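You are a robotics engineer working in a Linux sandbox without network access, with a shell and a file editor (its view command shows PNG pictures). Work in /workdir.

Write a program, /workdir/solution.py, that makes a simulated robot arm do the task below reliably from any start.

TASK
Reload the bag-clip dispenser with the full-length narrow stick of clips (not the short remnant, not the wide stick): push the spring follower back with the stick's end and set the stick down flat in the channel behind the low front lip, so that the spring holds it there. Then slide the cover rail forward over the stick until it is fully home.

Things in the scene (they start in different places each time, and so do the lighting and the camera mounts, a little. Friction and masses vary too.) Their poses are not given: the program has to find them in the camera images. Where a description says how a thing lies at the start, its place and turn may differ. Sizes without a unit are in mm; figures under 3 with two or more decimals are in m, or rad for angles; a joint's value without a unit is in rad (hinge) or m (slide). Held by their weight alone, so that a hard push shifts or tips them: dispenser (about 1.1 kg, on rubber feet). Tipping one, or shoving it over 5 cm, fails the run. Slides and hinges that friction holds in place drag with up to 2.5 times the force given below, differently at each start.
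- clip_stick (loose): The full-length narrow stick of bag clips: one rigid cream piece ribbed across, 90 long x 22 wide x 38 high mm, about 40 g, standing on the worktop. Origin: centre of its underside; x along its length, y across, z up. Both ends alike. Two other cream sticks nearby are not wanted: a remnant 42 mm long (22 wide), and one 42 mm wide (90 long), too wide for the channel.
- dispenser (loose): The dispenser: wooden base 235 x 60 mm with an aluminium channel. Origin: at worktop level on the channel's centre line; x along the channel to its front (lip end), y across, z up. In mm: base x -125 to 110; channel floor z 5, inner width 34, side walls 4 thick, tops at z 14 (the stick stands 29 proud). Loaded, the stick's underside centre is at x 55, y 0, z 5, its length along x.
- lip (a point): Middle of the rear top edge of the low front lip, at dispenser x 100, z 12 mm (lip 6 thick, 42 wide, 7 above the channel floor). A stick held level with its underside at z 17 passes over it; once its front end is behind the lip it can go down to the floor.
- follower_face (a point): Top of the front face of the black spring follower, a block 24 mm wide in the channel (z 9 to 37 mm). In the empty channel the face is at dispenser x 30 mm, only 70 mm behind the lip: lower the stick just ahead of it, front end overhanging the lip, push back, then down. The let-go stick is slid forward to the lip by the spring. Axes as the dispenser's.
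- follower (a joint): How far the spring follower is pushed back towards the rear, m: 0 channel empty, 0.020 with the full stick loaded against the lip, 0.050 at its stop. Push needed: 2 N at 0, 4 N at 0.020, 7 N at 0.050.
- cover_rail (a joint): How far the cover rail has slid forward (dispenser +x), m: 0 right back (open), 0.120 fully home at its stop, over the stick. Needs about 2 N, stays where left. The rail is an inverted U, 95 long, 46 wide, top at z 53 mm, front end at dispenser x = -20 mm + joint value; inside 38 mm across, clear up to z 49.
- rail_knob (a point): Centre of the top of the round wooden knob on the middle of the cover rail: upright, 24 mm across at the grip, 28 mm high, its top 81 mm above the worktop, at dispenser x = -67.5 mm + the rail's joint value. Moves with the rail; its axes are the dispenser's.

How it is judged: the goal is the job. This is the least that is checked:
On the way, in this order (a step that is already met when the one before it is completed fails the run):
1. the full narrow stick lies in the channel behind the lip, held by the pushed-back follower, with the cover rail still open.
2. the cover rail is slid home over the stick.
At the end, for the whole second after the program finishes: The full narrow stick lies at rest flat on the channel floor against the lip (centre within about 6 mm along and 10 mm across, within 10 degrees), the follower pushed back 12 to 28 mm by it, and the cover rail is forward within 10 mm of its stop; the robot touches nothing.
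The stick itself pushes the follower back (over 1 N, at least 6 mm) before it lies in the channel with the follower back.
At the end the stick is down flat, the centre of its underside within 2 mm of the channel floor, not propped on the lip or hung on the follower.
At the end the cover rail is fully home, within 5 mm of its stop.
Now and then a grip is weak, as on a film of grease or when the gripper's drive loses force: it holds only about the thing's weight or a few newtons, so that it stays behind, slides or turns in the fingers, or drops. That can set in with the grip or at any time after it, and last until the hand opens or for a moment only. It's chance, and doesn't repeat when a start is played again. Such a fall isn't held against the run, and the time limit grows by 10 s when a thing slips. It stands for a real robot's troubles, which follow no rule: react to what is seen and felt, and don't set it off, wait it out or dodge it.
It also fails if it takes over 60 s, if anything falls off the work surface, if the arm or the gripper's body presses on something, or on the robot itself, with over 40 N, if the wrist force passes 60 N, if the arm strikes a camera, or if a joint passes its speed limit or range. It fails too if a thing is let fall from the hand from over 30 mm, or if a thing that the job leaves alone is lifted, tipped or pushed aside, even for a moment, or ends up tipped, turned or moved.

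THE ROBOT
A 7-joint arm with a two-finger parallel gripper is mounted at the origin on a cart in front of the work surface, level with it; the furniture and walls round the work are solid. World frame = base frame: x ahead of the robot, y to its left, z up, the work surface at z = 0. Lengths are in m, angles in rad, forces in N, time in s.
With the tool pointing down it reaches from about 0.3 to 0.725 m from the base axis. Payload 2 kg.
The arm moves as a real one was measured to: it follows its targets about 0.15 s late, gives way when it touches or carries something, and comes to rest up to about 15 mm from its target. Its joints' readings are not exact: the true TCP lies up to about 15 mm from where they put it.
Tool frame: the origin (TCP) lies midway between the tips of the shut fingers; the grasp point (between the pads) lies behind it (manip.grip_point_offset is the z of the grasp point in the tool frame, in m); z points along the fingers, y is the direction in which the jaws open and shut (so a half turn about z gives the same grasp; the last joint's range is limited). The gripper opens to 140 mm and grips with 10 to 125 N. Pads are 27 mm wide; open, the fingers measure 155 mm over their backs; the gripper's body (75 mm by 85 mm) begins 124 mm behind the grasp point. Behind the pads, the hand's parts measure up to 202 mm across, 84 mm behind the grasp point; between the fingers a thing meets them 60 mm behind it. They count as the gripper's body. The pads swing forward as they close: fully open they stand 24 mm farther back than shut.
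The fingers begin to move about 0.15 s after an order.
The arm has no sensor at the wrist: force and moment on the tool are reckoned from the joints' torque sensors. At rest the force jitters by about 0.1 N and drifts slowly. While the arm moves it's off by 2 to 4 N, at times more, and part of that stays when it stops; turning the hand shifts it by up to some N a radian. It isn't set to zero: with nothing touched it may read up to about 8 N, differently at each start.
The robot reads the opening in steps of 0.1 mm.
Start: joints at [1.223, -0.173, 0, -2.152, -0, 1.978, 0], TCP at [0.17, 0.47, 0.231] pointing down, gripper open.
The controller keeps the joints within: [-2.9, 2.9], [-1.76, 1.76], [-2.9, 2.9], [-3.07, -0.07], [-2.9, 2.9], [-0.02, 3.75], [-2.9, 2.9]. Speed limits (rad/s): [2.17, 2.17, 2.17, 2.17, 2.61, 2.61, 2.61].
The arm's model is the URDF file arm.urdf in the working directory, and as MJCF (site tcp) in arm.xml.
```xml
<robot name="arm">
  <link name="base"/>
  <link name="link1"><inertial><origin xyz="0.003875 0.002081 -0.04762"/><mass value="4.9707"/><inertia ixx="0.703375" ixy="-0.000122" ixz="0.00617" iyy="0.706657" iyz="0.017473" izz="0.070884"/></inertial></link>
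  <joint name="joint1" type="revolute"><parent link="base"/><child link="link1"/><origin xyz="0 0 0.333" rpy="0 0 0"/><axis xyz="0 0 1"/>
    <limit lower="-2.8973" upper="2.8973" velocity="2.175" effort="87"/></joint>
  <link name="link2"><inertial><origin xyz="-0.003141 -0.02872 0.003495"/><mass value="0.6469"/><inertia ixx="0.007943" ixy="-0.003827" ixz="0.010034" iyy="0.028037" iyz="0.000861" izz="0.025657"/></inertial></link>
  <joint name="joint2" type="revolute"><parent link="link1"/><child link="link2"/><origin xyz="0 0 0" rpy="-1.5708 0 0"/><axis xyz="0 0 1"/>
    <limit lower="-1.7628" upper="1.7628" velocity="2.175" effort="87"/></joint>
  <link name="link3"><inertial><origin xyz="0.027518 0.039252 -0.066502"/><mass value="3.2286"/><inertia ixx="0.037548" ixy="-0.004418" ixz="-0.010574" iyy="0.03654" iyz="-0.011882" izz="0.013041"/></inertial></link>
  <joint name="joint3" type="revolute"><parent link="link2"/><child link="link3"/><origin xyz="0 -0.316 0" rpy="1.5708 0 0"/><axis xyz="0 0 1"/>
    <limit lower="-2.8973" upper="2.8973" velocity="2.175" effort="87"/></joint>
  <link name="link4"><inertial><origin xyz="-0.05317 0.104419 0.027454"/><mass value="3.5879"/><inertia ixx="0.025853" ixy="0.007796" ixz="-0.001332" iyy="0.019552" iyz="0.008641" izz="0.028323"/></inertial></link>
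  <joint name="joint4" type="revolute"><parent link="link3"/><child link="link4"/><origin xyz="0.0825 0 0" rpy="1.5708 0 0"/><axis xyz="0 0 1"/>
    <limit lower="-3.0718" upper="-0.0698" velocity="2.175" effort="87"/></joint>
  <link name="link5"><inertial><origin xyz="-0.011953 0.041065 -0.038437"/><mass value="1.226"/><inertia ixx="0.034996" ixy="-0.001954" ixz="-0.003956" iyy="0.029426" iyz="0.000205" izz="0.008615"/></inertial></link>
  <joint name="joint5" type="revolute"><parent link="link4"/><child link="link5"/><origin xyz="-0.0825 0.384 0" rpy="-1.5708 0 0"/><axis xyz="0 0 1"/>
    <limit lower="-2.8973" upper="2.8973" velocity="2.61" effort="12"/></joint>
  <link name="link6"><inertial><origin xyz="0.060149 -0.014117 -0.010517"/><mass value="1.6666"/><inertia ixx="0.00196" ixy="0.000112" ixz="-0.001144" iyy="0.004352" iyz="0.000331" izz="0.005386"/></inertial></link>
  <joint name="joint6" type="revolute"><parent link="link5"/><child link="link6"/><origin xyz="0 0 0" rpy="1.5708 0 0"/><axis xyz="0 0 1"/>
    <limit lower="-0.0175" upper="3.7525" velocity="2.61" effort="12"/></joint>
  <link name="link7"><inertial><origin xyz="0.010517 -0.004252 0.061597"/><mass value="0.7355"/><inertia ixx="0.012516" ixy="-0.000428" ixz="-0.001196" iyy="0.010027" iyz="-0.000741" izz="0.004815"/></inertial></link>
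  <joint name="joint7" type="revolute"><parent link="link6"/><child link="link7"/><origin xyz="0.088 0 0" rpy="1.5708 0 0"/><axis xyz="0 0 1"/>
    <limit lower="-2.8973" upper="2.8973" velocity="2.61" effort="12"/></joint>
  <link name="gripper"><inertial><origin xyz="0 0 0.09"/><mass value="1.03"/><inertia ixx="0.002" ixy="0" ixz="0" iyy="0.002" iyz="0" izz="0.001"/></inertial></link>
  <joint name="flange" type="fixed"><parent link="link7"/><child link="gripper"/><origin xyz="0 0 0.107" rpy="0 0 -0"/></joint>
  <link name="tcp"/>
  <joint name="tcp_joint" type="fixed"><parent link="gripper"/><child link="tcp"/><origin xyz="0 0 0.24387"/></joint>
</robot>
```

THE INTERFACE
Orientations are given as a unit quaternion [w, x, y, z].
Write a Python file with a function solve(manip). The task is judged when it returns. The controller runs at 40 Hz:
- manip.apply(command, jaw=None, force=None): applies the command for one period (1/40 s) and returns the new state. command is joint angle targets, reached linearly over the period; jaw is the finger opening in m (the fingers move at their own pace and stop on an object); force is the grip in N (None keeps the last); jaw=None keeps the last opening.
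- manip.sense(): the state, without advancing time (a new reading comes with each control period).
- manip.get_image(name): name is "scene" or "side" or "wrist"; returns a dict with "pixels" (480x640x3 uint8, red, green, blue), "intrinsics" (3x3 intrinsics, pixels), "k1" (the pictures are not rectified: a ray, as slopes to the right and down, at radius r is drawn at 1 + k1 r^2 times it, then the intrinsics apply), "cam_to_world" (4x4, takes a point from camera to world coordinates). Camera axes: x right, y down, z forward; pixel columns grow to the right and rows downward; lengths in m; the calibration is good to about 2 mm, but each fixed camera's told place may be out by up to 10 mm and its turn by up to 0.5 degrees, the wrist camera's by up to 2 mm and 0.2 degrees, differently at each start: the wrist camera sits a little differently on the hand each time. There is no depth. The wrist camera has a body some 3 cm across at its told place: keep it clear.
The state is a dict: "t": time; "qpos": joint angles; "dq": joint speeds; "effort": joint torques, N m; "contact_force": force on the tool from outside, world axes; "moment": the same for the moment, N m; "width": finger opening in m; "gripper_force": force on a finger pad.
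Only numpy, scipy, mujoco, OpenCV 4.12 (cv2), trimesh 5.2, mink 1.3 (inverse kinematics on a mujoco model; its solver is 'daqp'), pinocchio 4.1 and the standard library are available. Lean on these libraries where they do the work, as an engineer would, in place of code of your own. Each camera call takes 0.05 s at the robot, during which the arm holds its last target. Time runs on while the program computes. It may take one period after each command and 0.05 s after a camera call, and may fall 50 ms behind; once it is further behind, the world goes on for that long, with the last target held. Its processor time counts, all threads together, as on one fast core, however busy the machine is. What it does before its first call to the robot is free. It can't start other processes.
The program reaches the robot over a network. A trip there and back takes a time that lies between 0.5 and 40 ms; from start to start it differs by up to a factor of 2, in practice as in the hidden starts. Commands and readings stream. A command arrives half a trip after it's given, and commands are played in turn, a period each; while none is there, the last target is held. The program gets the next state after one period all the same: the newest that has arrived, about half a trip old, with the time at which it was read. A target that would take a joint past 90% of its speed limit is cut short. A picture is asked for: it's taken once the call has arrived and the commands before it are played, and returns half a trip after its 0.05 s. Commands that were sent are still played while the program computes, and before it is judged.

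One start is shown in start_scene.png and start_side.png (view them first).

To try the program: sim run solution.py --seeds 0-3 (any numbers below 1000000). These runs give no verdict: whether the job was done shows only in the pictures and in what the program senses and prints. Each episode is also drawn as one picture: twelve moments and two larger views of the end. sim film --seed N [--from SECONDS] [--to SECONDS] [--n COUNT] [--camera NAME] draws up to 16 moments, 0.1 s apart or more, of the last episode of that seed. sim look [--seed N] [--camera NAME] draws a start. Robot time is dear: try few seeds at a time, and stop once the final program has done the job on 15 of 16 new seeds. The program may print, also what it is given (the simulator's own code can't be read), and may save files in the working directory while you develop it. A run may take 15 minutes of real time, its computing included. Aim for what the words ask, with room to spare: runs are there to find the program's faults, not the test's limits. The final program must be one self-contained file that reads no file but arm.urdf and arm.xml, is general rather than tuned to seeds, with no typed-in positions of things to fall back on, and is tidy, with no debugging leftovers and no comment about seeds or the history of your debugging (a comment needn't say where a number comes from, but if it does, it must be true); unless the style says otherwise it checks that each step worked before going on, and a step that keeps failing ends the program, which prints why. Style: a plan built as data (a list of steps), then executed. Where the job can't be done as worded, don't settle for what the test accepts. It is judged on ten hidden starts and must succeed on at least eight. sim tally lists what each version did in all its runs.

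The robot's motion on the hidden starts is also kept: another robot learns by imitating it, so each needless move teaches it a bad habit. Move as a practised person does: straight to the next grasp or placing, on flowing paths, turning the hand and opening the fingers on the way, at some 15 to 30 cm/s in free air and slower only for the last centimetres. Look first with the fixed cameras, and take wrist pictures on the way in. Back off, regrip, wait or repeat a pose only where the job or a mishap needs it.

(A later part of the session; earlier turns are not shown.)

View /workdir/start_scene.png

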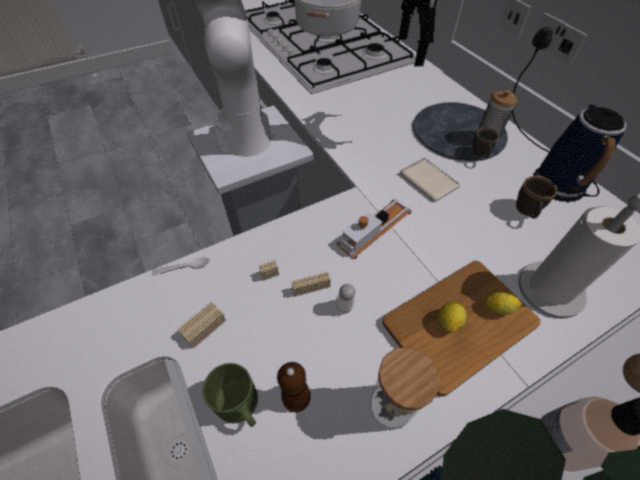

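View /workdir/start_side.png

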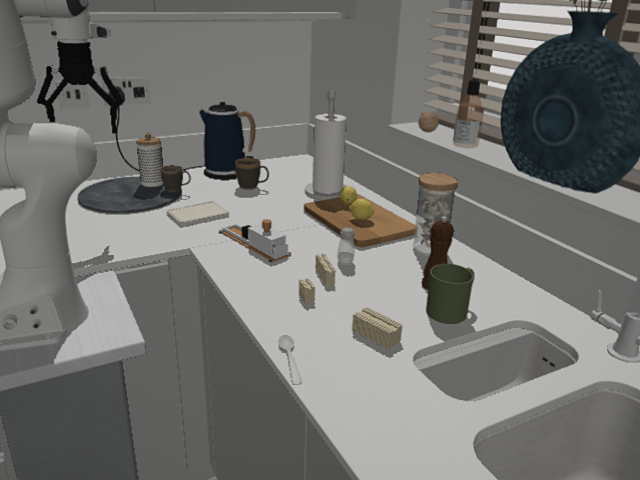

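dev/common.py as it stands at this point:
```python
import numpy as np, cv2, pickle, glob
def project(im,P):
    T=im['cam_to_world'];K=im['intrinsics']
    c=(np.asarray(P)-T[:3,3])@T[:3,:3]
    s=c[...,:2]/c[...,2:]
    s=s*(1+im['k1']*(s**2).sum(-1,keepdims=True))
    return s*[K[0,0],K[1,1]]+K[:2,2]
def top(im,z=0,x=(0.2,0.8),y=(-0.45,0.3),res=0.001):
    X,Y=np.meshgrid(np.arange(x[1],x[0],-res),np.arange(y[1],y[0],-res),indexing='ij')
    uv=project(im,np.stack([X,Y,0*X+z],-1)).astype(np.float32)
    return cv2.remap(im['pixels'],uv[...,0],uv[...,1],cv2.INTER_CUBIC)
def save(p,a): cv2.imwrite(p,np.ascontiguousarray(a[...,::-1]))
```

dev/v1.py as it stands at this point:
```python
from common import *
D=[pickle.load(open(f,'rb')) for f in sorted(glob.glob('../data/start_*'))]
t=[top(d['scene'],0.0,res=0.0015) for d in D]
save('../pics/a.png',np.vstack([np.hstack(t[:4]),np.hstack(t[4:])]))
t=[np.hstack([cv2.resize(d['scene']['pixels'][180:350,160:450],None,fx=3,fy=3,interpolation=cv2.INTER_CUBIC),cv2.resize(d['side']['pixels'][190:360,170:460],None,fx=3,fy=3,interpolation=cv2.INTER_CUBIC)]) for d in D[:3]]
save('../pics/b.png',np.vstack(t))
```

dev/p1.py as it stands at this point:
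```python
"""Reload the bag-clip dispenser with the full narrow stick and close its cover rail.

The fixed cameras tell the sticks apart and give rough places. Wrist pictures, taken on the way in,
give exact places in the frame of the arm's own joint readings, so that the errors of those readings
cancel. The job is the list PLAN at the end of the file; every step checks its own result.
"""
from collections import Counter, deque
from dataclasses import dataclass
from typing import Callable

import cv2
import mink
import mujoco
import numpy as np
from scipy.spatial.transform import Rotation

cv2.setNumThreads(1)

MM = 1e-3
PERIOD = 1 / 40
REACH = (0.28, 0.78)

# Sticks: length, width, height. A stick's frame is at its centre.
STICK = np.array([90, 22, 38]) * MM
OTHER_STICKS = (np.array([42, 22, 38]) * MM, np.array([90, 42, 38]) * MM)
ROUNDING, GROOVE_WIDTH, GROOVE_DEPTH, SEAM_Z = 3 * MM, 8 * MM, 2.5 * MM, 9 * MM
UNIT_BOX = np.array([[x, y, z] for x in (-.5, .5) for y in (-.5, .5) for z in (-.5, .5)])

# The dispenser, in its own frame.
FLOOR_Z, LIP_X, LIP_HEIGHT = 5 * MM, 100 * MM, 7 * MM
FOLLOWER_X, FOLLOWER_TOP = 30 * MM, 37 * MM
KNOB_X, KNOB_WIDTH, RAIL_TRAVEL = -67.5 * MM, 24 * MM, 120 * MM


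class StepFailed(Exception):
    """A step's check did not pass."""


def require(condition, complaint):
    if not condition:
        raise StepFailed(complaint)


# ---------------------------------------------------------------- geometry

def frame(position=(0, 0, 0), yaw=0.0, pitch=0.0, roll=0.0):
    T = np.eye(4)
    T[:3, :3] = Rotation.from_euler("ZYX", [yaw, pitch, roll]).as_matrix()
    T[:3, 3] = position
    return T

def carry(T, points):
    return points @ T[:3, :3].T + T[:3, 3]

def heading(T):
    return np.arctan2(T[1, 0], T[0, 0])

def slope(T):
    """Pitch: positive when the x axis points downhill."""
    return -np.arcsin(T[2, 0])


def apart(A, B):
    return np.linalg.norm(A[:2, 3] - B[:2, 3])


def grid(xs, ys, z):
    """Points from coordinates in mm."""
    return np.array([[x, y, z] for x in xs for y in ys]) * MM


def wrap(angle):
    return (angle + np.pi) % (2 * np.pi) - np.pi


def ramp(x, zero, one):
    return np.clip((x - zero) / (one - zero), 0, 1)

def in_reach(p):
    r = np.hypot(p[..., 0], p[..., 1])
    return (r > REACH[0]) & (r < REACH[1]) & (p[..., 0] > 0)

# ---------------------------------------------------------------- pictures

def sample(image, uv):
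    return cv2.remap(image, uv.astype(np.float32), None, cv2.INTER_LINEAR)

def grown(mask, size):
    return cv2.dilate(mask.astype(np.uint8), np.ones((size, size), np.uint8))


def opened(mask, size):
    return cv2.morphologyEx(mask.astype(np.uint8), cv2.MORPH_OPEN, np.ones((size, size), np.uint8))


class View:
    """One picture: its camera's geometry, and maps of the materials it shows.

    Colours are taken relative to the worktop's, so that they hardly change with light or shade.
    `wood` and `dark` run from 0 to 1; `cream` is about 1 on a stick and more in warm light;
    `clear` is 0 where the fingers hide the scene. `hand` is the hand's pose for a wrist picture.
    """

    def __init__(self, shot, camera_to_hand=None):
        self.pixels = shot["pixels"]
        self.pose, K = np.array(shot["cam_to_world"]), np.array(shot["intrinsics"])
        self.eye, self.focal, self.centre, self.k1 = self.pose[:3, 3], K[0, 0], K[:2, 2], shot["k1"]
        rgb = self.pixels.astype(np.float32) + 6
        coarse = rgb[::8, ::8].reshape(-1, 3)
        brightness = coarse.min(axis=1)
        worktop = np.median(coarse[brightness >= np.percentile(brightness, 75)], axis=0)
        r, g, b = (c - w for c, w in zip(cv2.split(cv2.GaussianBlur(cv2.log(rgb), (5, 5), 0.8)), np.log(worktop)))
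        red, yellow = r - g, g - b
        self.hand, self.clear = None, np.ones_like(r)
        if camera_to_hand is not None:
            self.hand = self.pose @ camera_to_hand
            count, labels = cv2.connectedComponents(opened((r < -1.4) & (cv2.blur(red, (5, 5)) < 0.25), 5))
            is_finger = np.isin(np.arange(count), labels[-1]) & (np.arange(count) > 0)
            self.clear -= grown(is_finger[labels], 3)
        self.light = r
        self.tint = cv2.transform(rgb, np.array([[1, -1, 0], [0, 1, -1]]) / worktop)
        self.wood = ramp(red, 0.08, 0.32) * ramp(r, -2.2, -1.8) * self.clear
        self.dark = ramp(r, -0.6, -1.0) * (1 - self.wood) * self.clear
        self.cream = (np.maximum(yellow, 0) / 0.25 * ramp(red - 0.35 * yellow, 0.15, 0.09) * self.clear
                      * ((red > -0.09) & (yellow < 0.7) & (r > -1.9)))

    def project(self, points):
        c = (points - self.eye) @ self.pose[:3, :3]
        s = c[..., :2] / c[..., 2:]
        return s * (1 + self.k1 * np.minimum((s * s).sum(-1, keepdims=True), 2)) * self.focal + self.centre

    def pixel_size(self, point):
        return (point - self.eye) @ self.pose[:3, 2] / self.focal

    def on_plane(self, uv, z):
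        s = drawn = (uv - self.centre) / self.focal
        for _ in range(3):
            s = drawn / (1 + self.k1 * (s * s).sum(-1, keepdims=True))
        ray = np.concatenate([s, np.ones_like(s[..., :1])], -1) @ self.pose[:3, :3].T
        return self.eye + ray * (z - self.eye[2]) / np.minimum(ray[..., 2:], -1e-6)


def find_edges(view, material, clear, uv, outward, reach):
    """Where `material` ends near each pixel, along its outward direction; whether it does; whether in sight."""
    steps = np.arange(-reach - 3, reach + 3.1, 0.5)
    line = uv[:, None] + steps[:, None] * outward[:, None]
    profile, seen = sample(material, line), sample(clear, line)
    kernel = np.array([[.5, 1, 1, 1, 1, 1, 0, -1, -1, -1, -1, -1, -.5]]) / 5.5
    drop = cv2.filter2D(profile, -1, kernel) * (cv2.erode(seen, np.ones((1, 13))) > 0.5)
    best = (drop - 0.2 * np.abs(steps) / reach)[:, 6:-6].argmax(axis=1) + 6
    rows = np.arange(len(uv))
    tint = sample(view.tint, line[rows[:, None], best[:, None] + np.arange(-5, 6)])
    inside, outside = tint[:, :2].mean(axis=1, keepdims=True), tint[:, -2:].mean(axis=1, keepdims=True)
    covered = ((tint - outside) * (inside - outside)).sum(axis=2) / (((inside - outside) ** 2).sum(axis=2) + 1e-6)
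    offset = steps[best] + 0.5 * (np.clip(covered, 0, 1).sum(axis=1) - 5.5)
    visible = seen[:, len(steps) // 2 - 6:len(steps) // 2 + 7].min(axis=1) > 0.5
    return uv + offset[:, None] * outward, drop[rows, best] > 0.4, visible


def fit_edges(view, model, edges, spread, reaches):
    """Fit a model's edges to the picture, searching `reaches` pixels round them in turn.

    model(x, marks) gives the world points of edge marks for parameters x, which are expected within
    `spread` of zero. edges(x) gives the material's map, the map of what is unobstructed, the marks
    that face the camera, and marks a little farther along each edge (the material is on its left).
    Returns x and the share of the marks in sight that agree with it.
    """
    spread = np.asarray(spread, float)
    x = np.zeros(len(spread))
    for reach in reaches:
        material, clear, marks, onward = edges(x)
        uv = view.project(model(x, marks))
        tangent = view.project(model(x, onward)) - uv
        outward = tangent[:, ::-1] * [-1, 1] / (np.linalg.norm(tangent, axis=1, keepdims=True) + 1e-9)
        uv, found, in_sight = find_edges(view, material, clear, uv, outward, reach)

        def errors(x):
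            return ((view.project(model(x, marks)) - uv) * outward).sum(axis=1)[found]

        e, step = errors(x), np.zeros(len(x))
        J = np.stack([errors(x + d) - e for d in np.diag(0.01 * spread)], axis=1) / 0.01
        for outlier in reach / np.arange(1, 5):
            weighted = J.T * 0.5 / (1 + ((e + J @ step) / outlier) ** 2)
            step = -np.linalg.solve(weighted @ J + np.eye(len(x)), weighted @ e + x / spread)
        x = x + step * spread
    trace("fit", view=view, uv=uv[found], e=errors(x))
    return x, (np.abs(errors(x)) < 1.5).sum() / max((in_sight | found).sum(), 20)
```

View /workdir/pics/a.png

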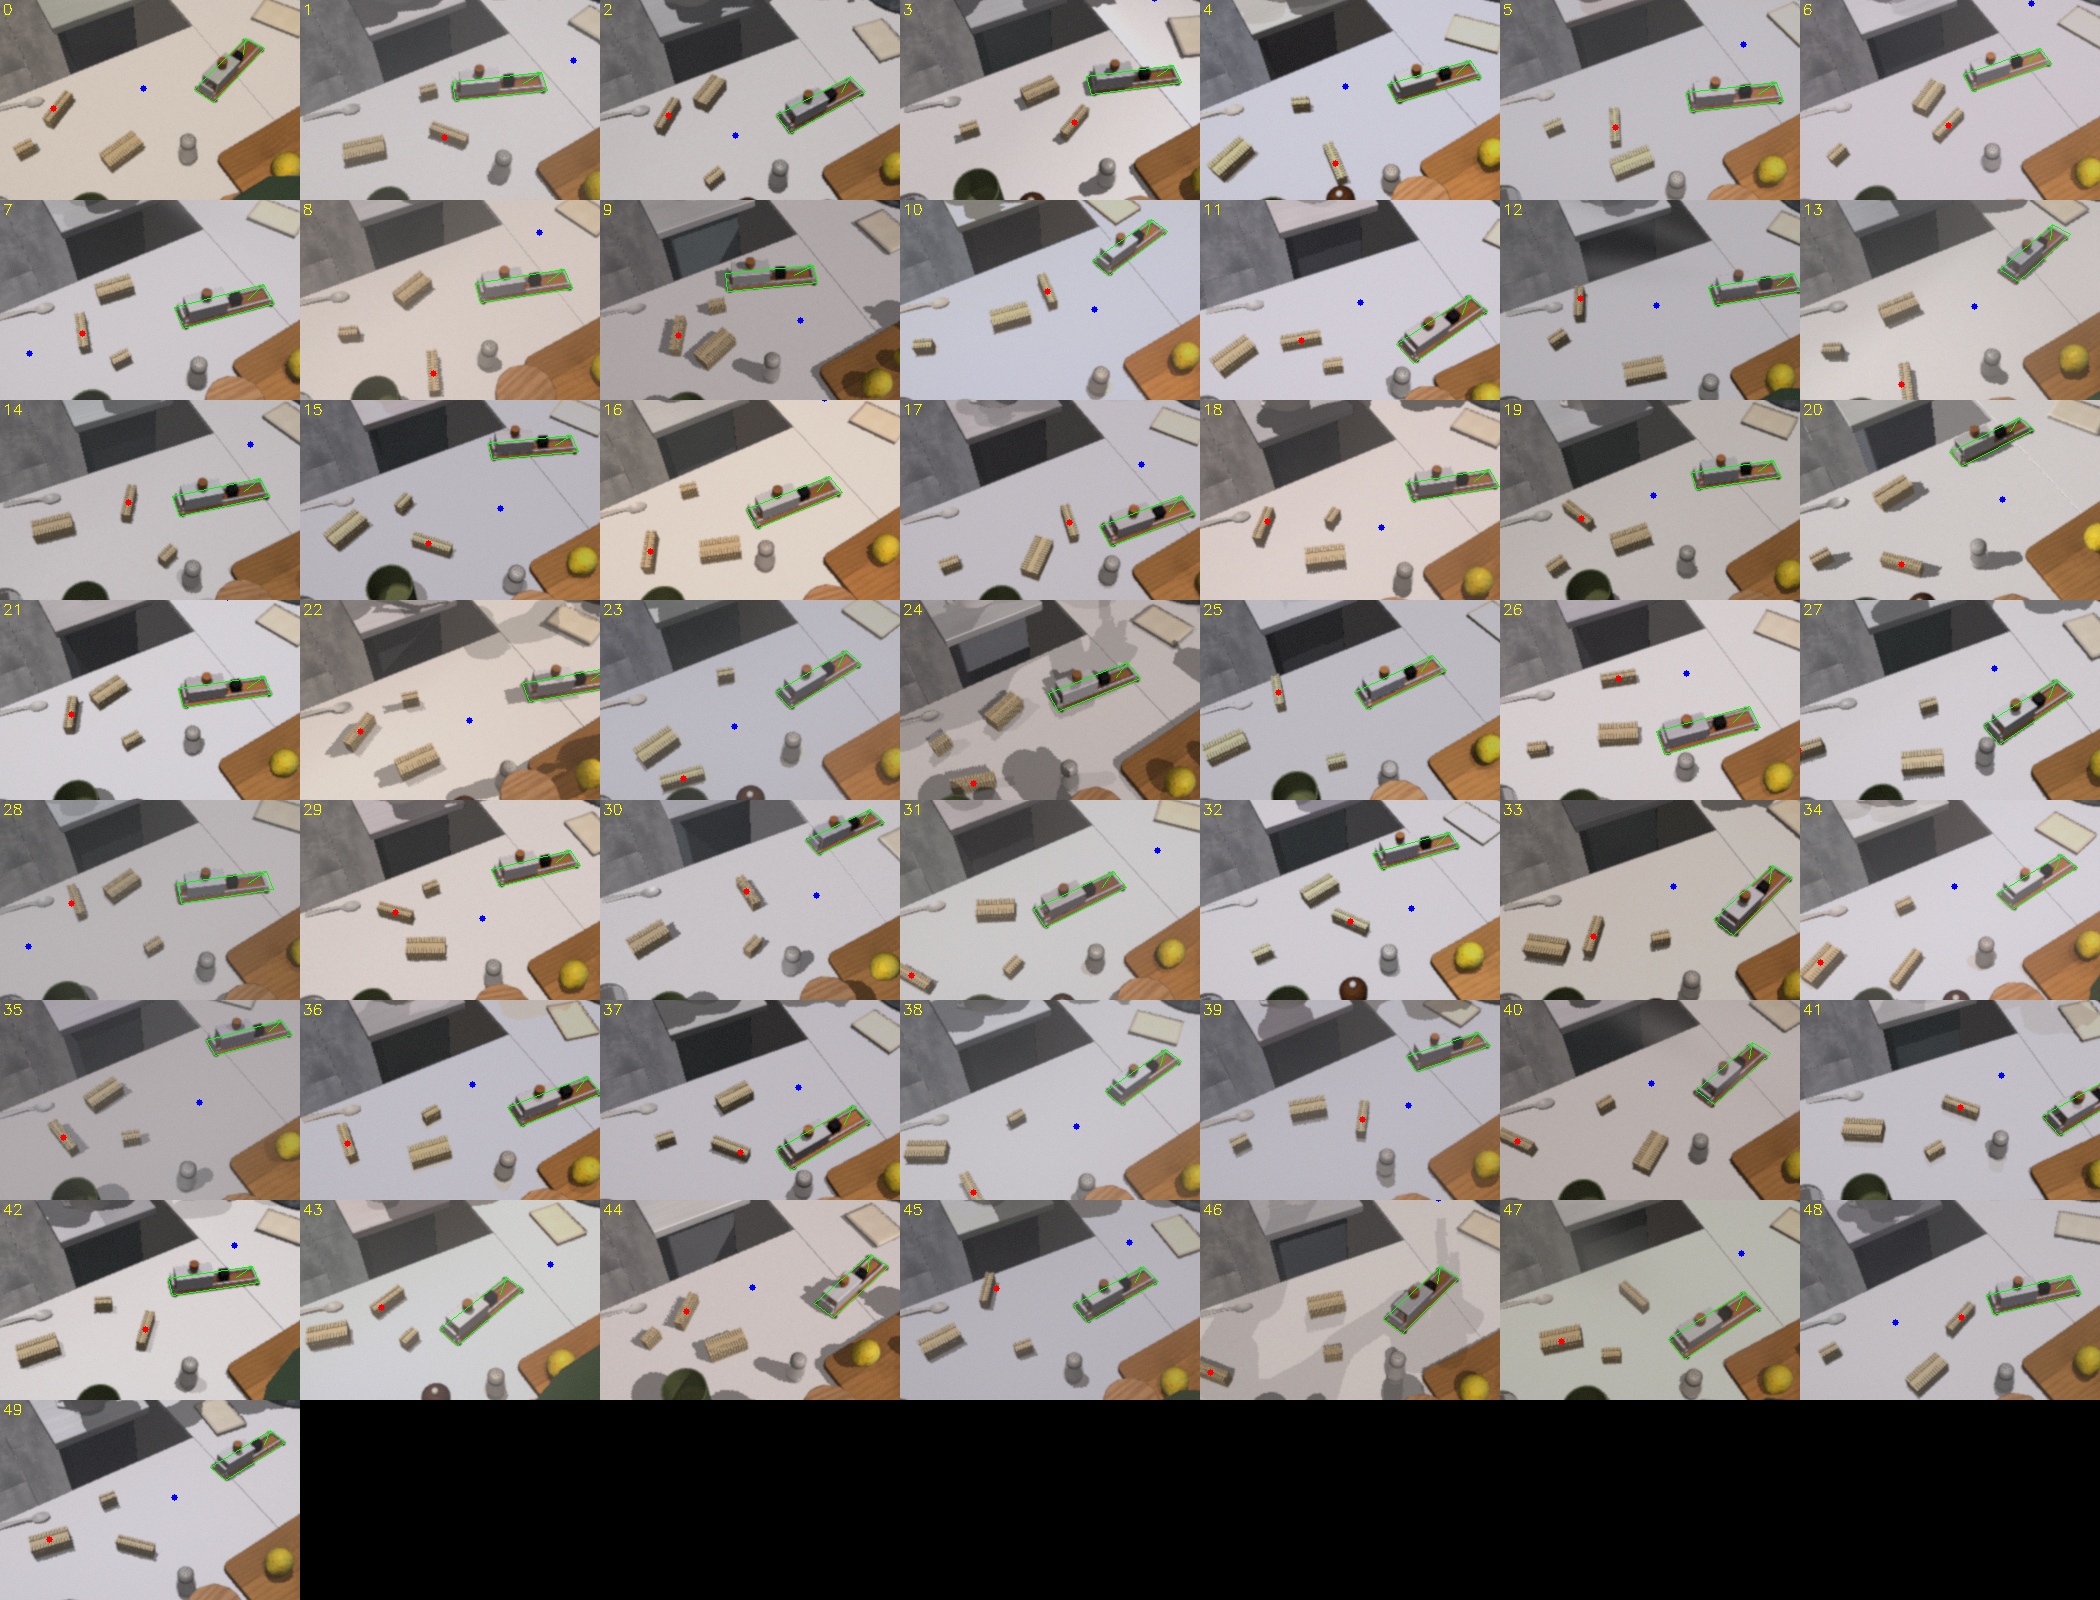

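```bash
cd /workdir/dev; cat > v11.py <<'E'
from common import *
import types,sys
S=types.ModuleType('S');sys.modules['S']=S;exec(''.join(open(f).read() for f in('p1.py','p2.py','p3.py')),S.__dict__)
F=sorted(glob.glob('../data/start_*'));g=lambda a:cv2.applyColorMap(np.clip(a*170,0,255).astype(np.uint8),cv2.COLORMAP_TURBO)[...,::-1];o=[]
for k in (23,34,47,49,39):
    d=pickle.load(open(F[k],'rb'));a,b=S.View(d['scene']),S.View(d['side']);s1=np.s_[215:345,160:350];s2=np.s_[225:355,260:450]
    o.append(cv2.resize(np.hstack([a.pixels[s1],g(a.cream[s1]),b.pixels[s2],g(b.cream[s2])]),None,fx=2.6,fy=2.6,interpolation=cv2.INTER_NEAREST))
save('../pics/a.png',np.vstack(o))
E
python v11.py
```

View /workdir/pics/a.png

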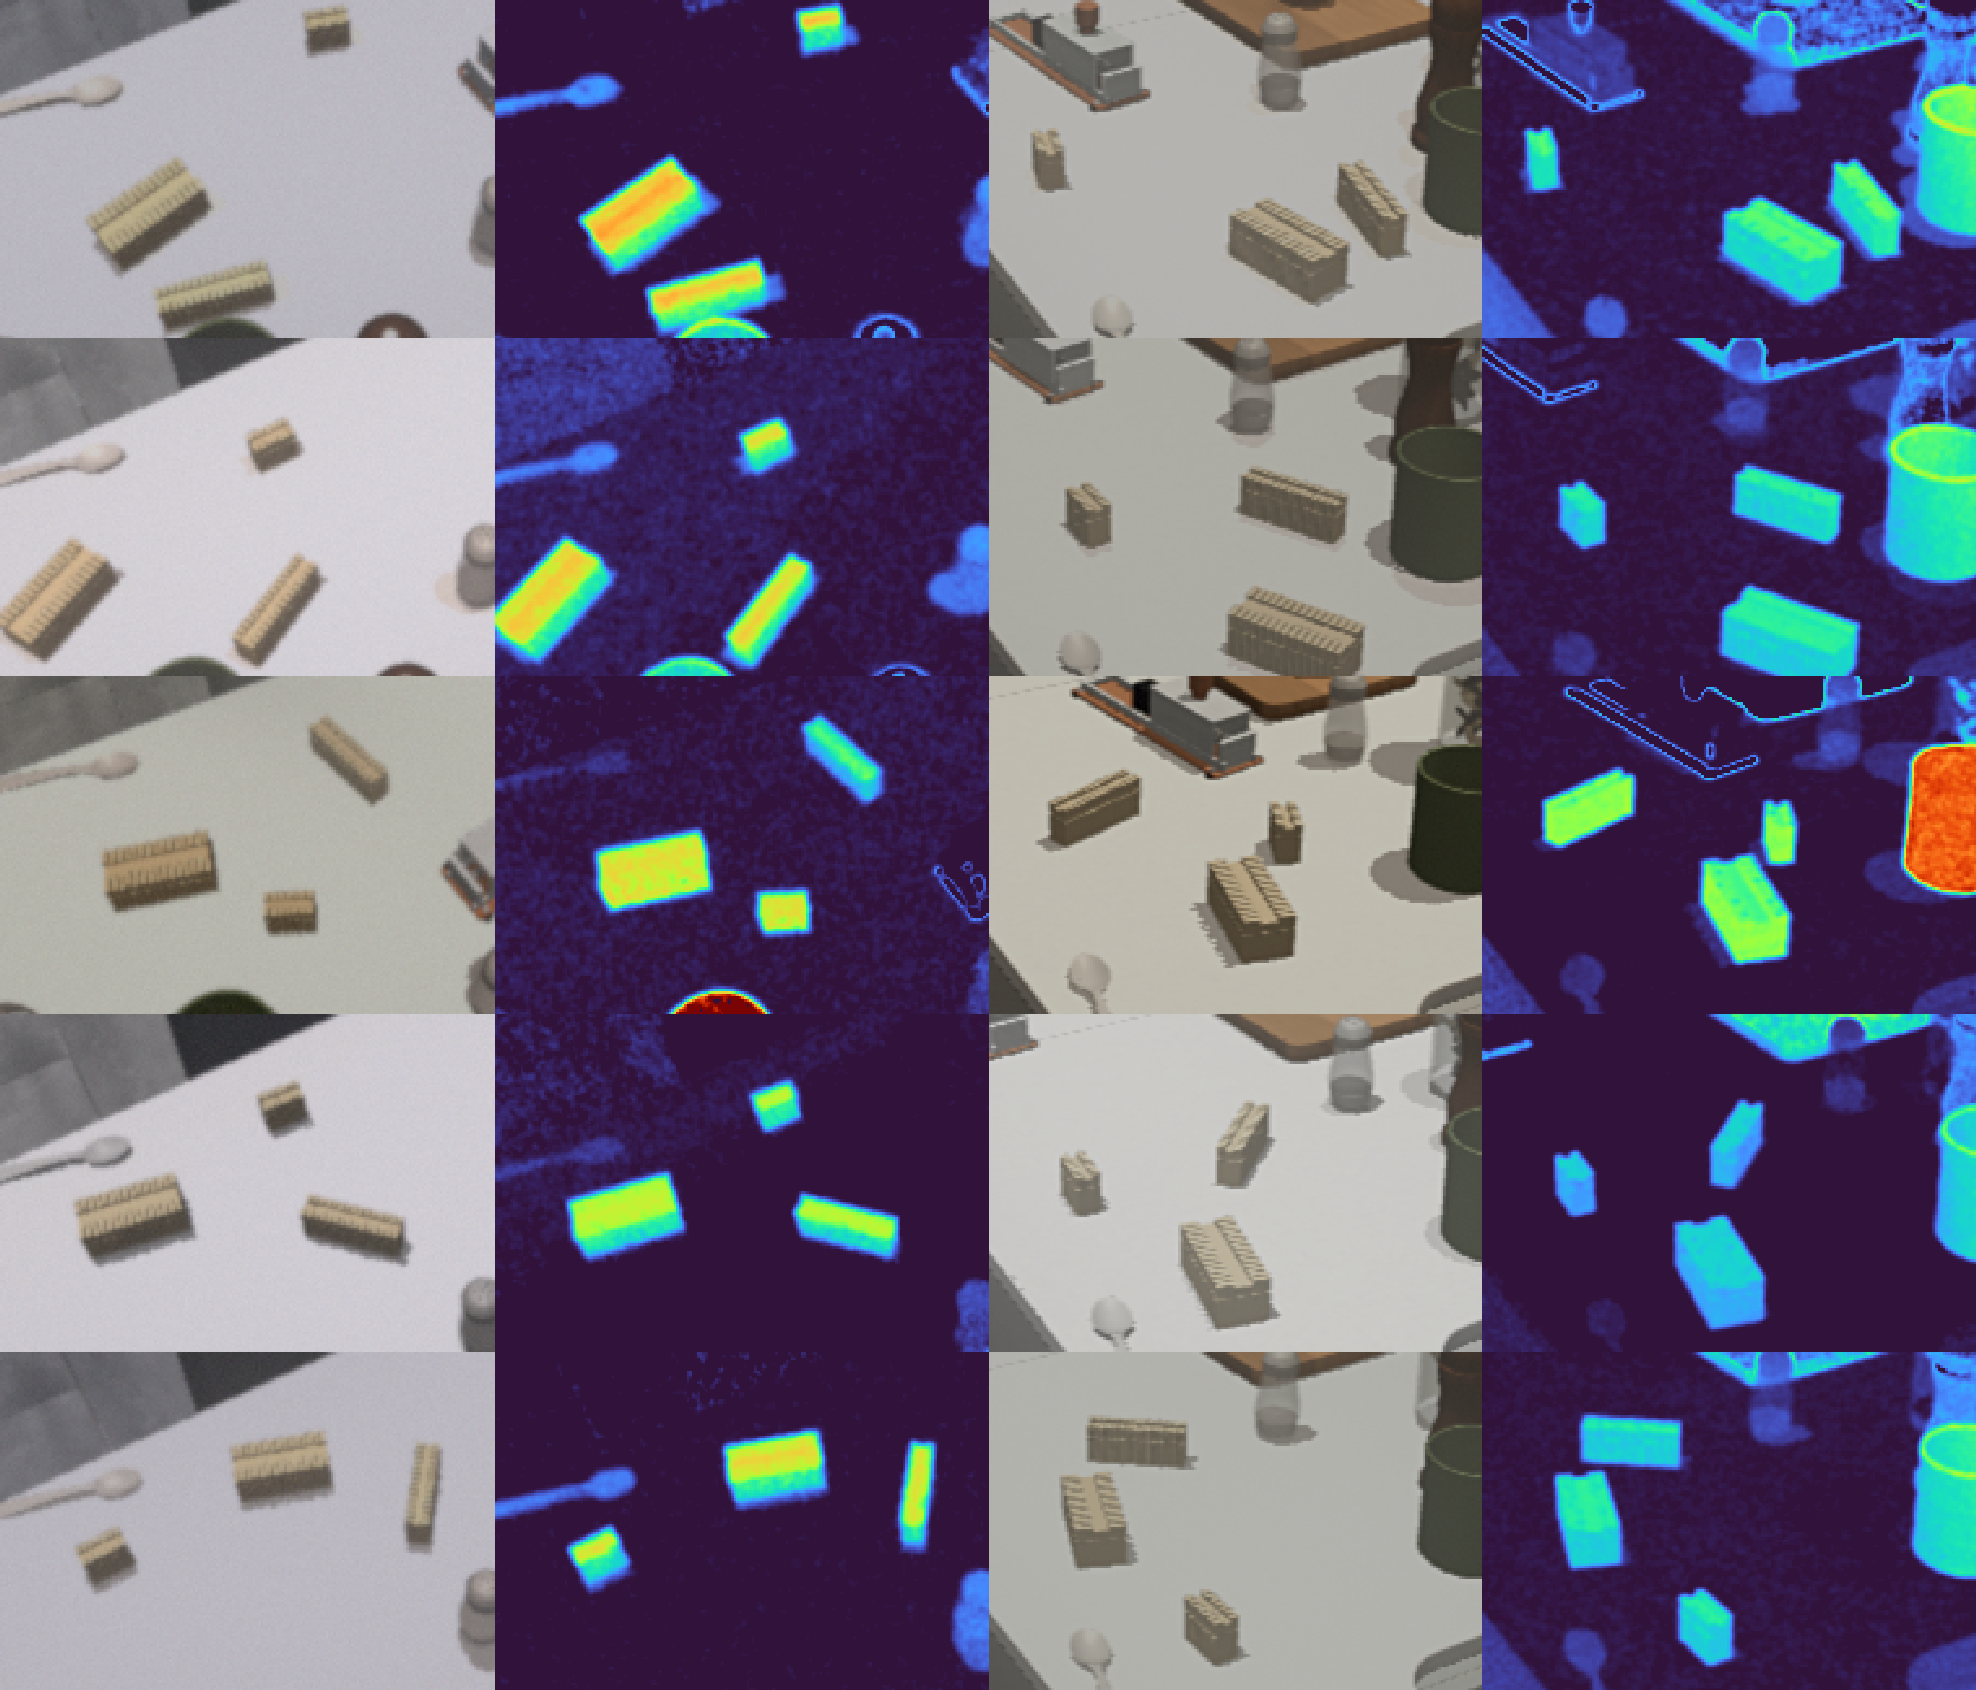

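```bash
cd /workdir/dev; cat > v12.py <<'E'
from common import *
import types,sys
S=types.ModuleType('S');sys.modules['S']=S;exec(''.join(open(f).read() for f in('p1.py','p2.py','p3.py')).replace("self.light = r","self.light = r;self.ry=np.dstack([red,yellow])"),S.__dict__);S.trace=lambda *a,**k:0
im=np.full((800,900,3),255,np.uint8);P=lambda c:(int(100+c[1]*800),int(700-c[0]*800))
for k in range(-1,10): cv2.line(im,P((k/10,-.1)),P((k/10,1)),(220,)*3);cv2.line(im,P((-.1,k/10)),P((.9,k/10)),(220,)*3)
cv2.line(im,P((0,0)),P((.9,0)),0);cv2.line(im,P((0,0)),P((0,1)),0);cv2.line(im,P((.12,0)),P((.47,1)),(0,150,0))
def add(v,pts,col):
    for c in S.sample(v.ry,v.project(pts)[None])[0]: cv2.circle(im,P(c),2,col,-1)
for f in sorted(glob.glob('../data/start_*')):
    d=pickle.load(open(f,'rb'))
    for n in('scene','side'):
        v=S.View(d[n])
        for T in S.stick_guesses(v,S.STANDING)[:1]: add(v,S.carry(T,S.grid((-25,0,25),(0,),5)),(0,0,255) if n=='scene' else (0,180,255))
        if n=='scene': add(v,S.carry(S.search_dispenser(v)[1].pose,S.grid((60,75),(0,),5)),(255,0,0))
for f in glob.glob('../data/s[0-9]*.pkl'):
    sh=[x for x in pickle.load(open(f,'rb'))['shots'] if x[0]=='wrist']
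    for x in sh[2:6]:
        if abs(x[2]['width']-.02)<.002:
            v=S.View(x[1]);[cv2.circle(im,P(v.ry[y,342]),2,(0,0,0),-1) for y in (215,240,265,330)]
save('../pics/a.png',im)
E
python v12.py
```

View /workdir/pics/a.png

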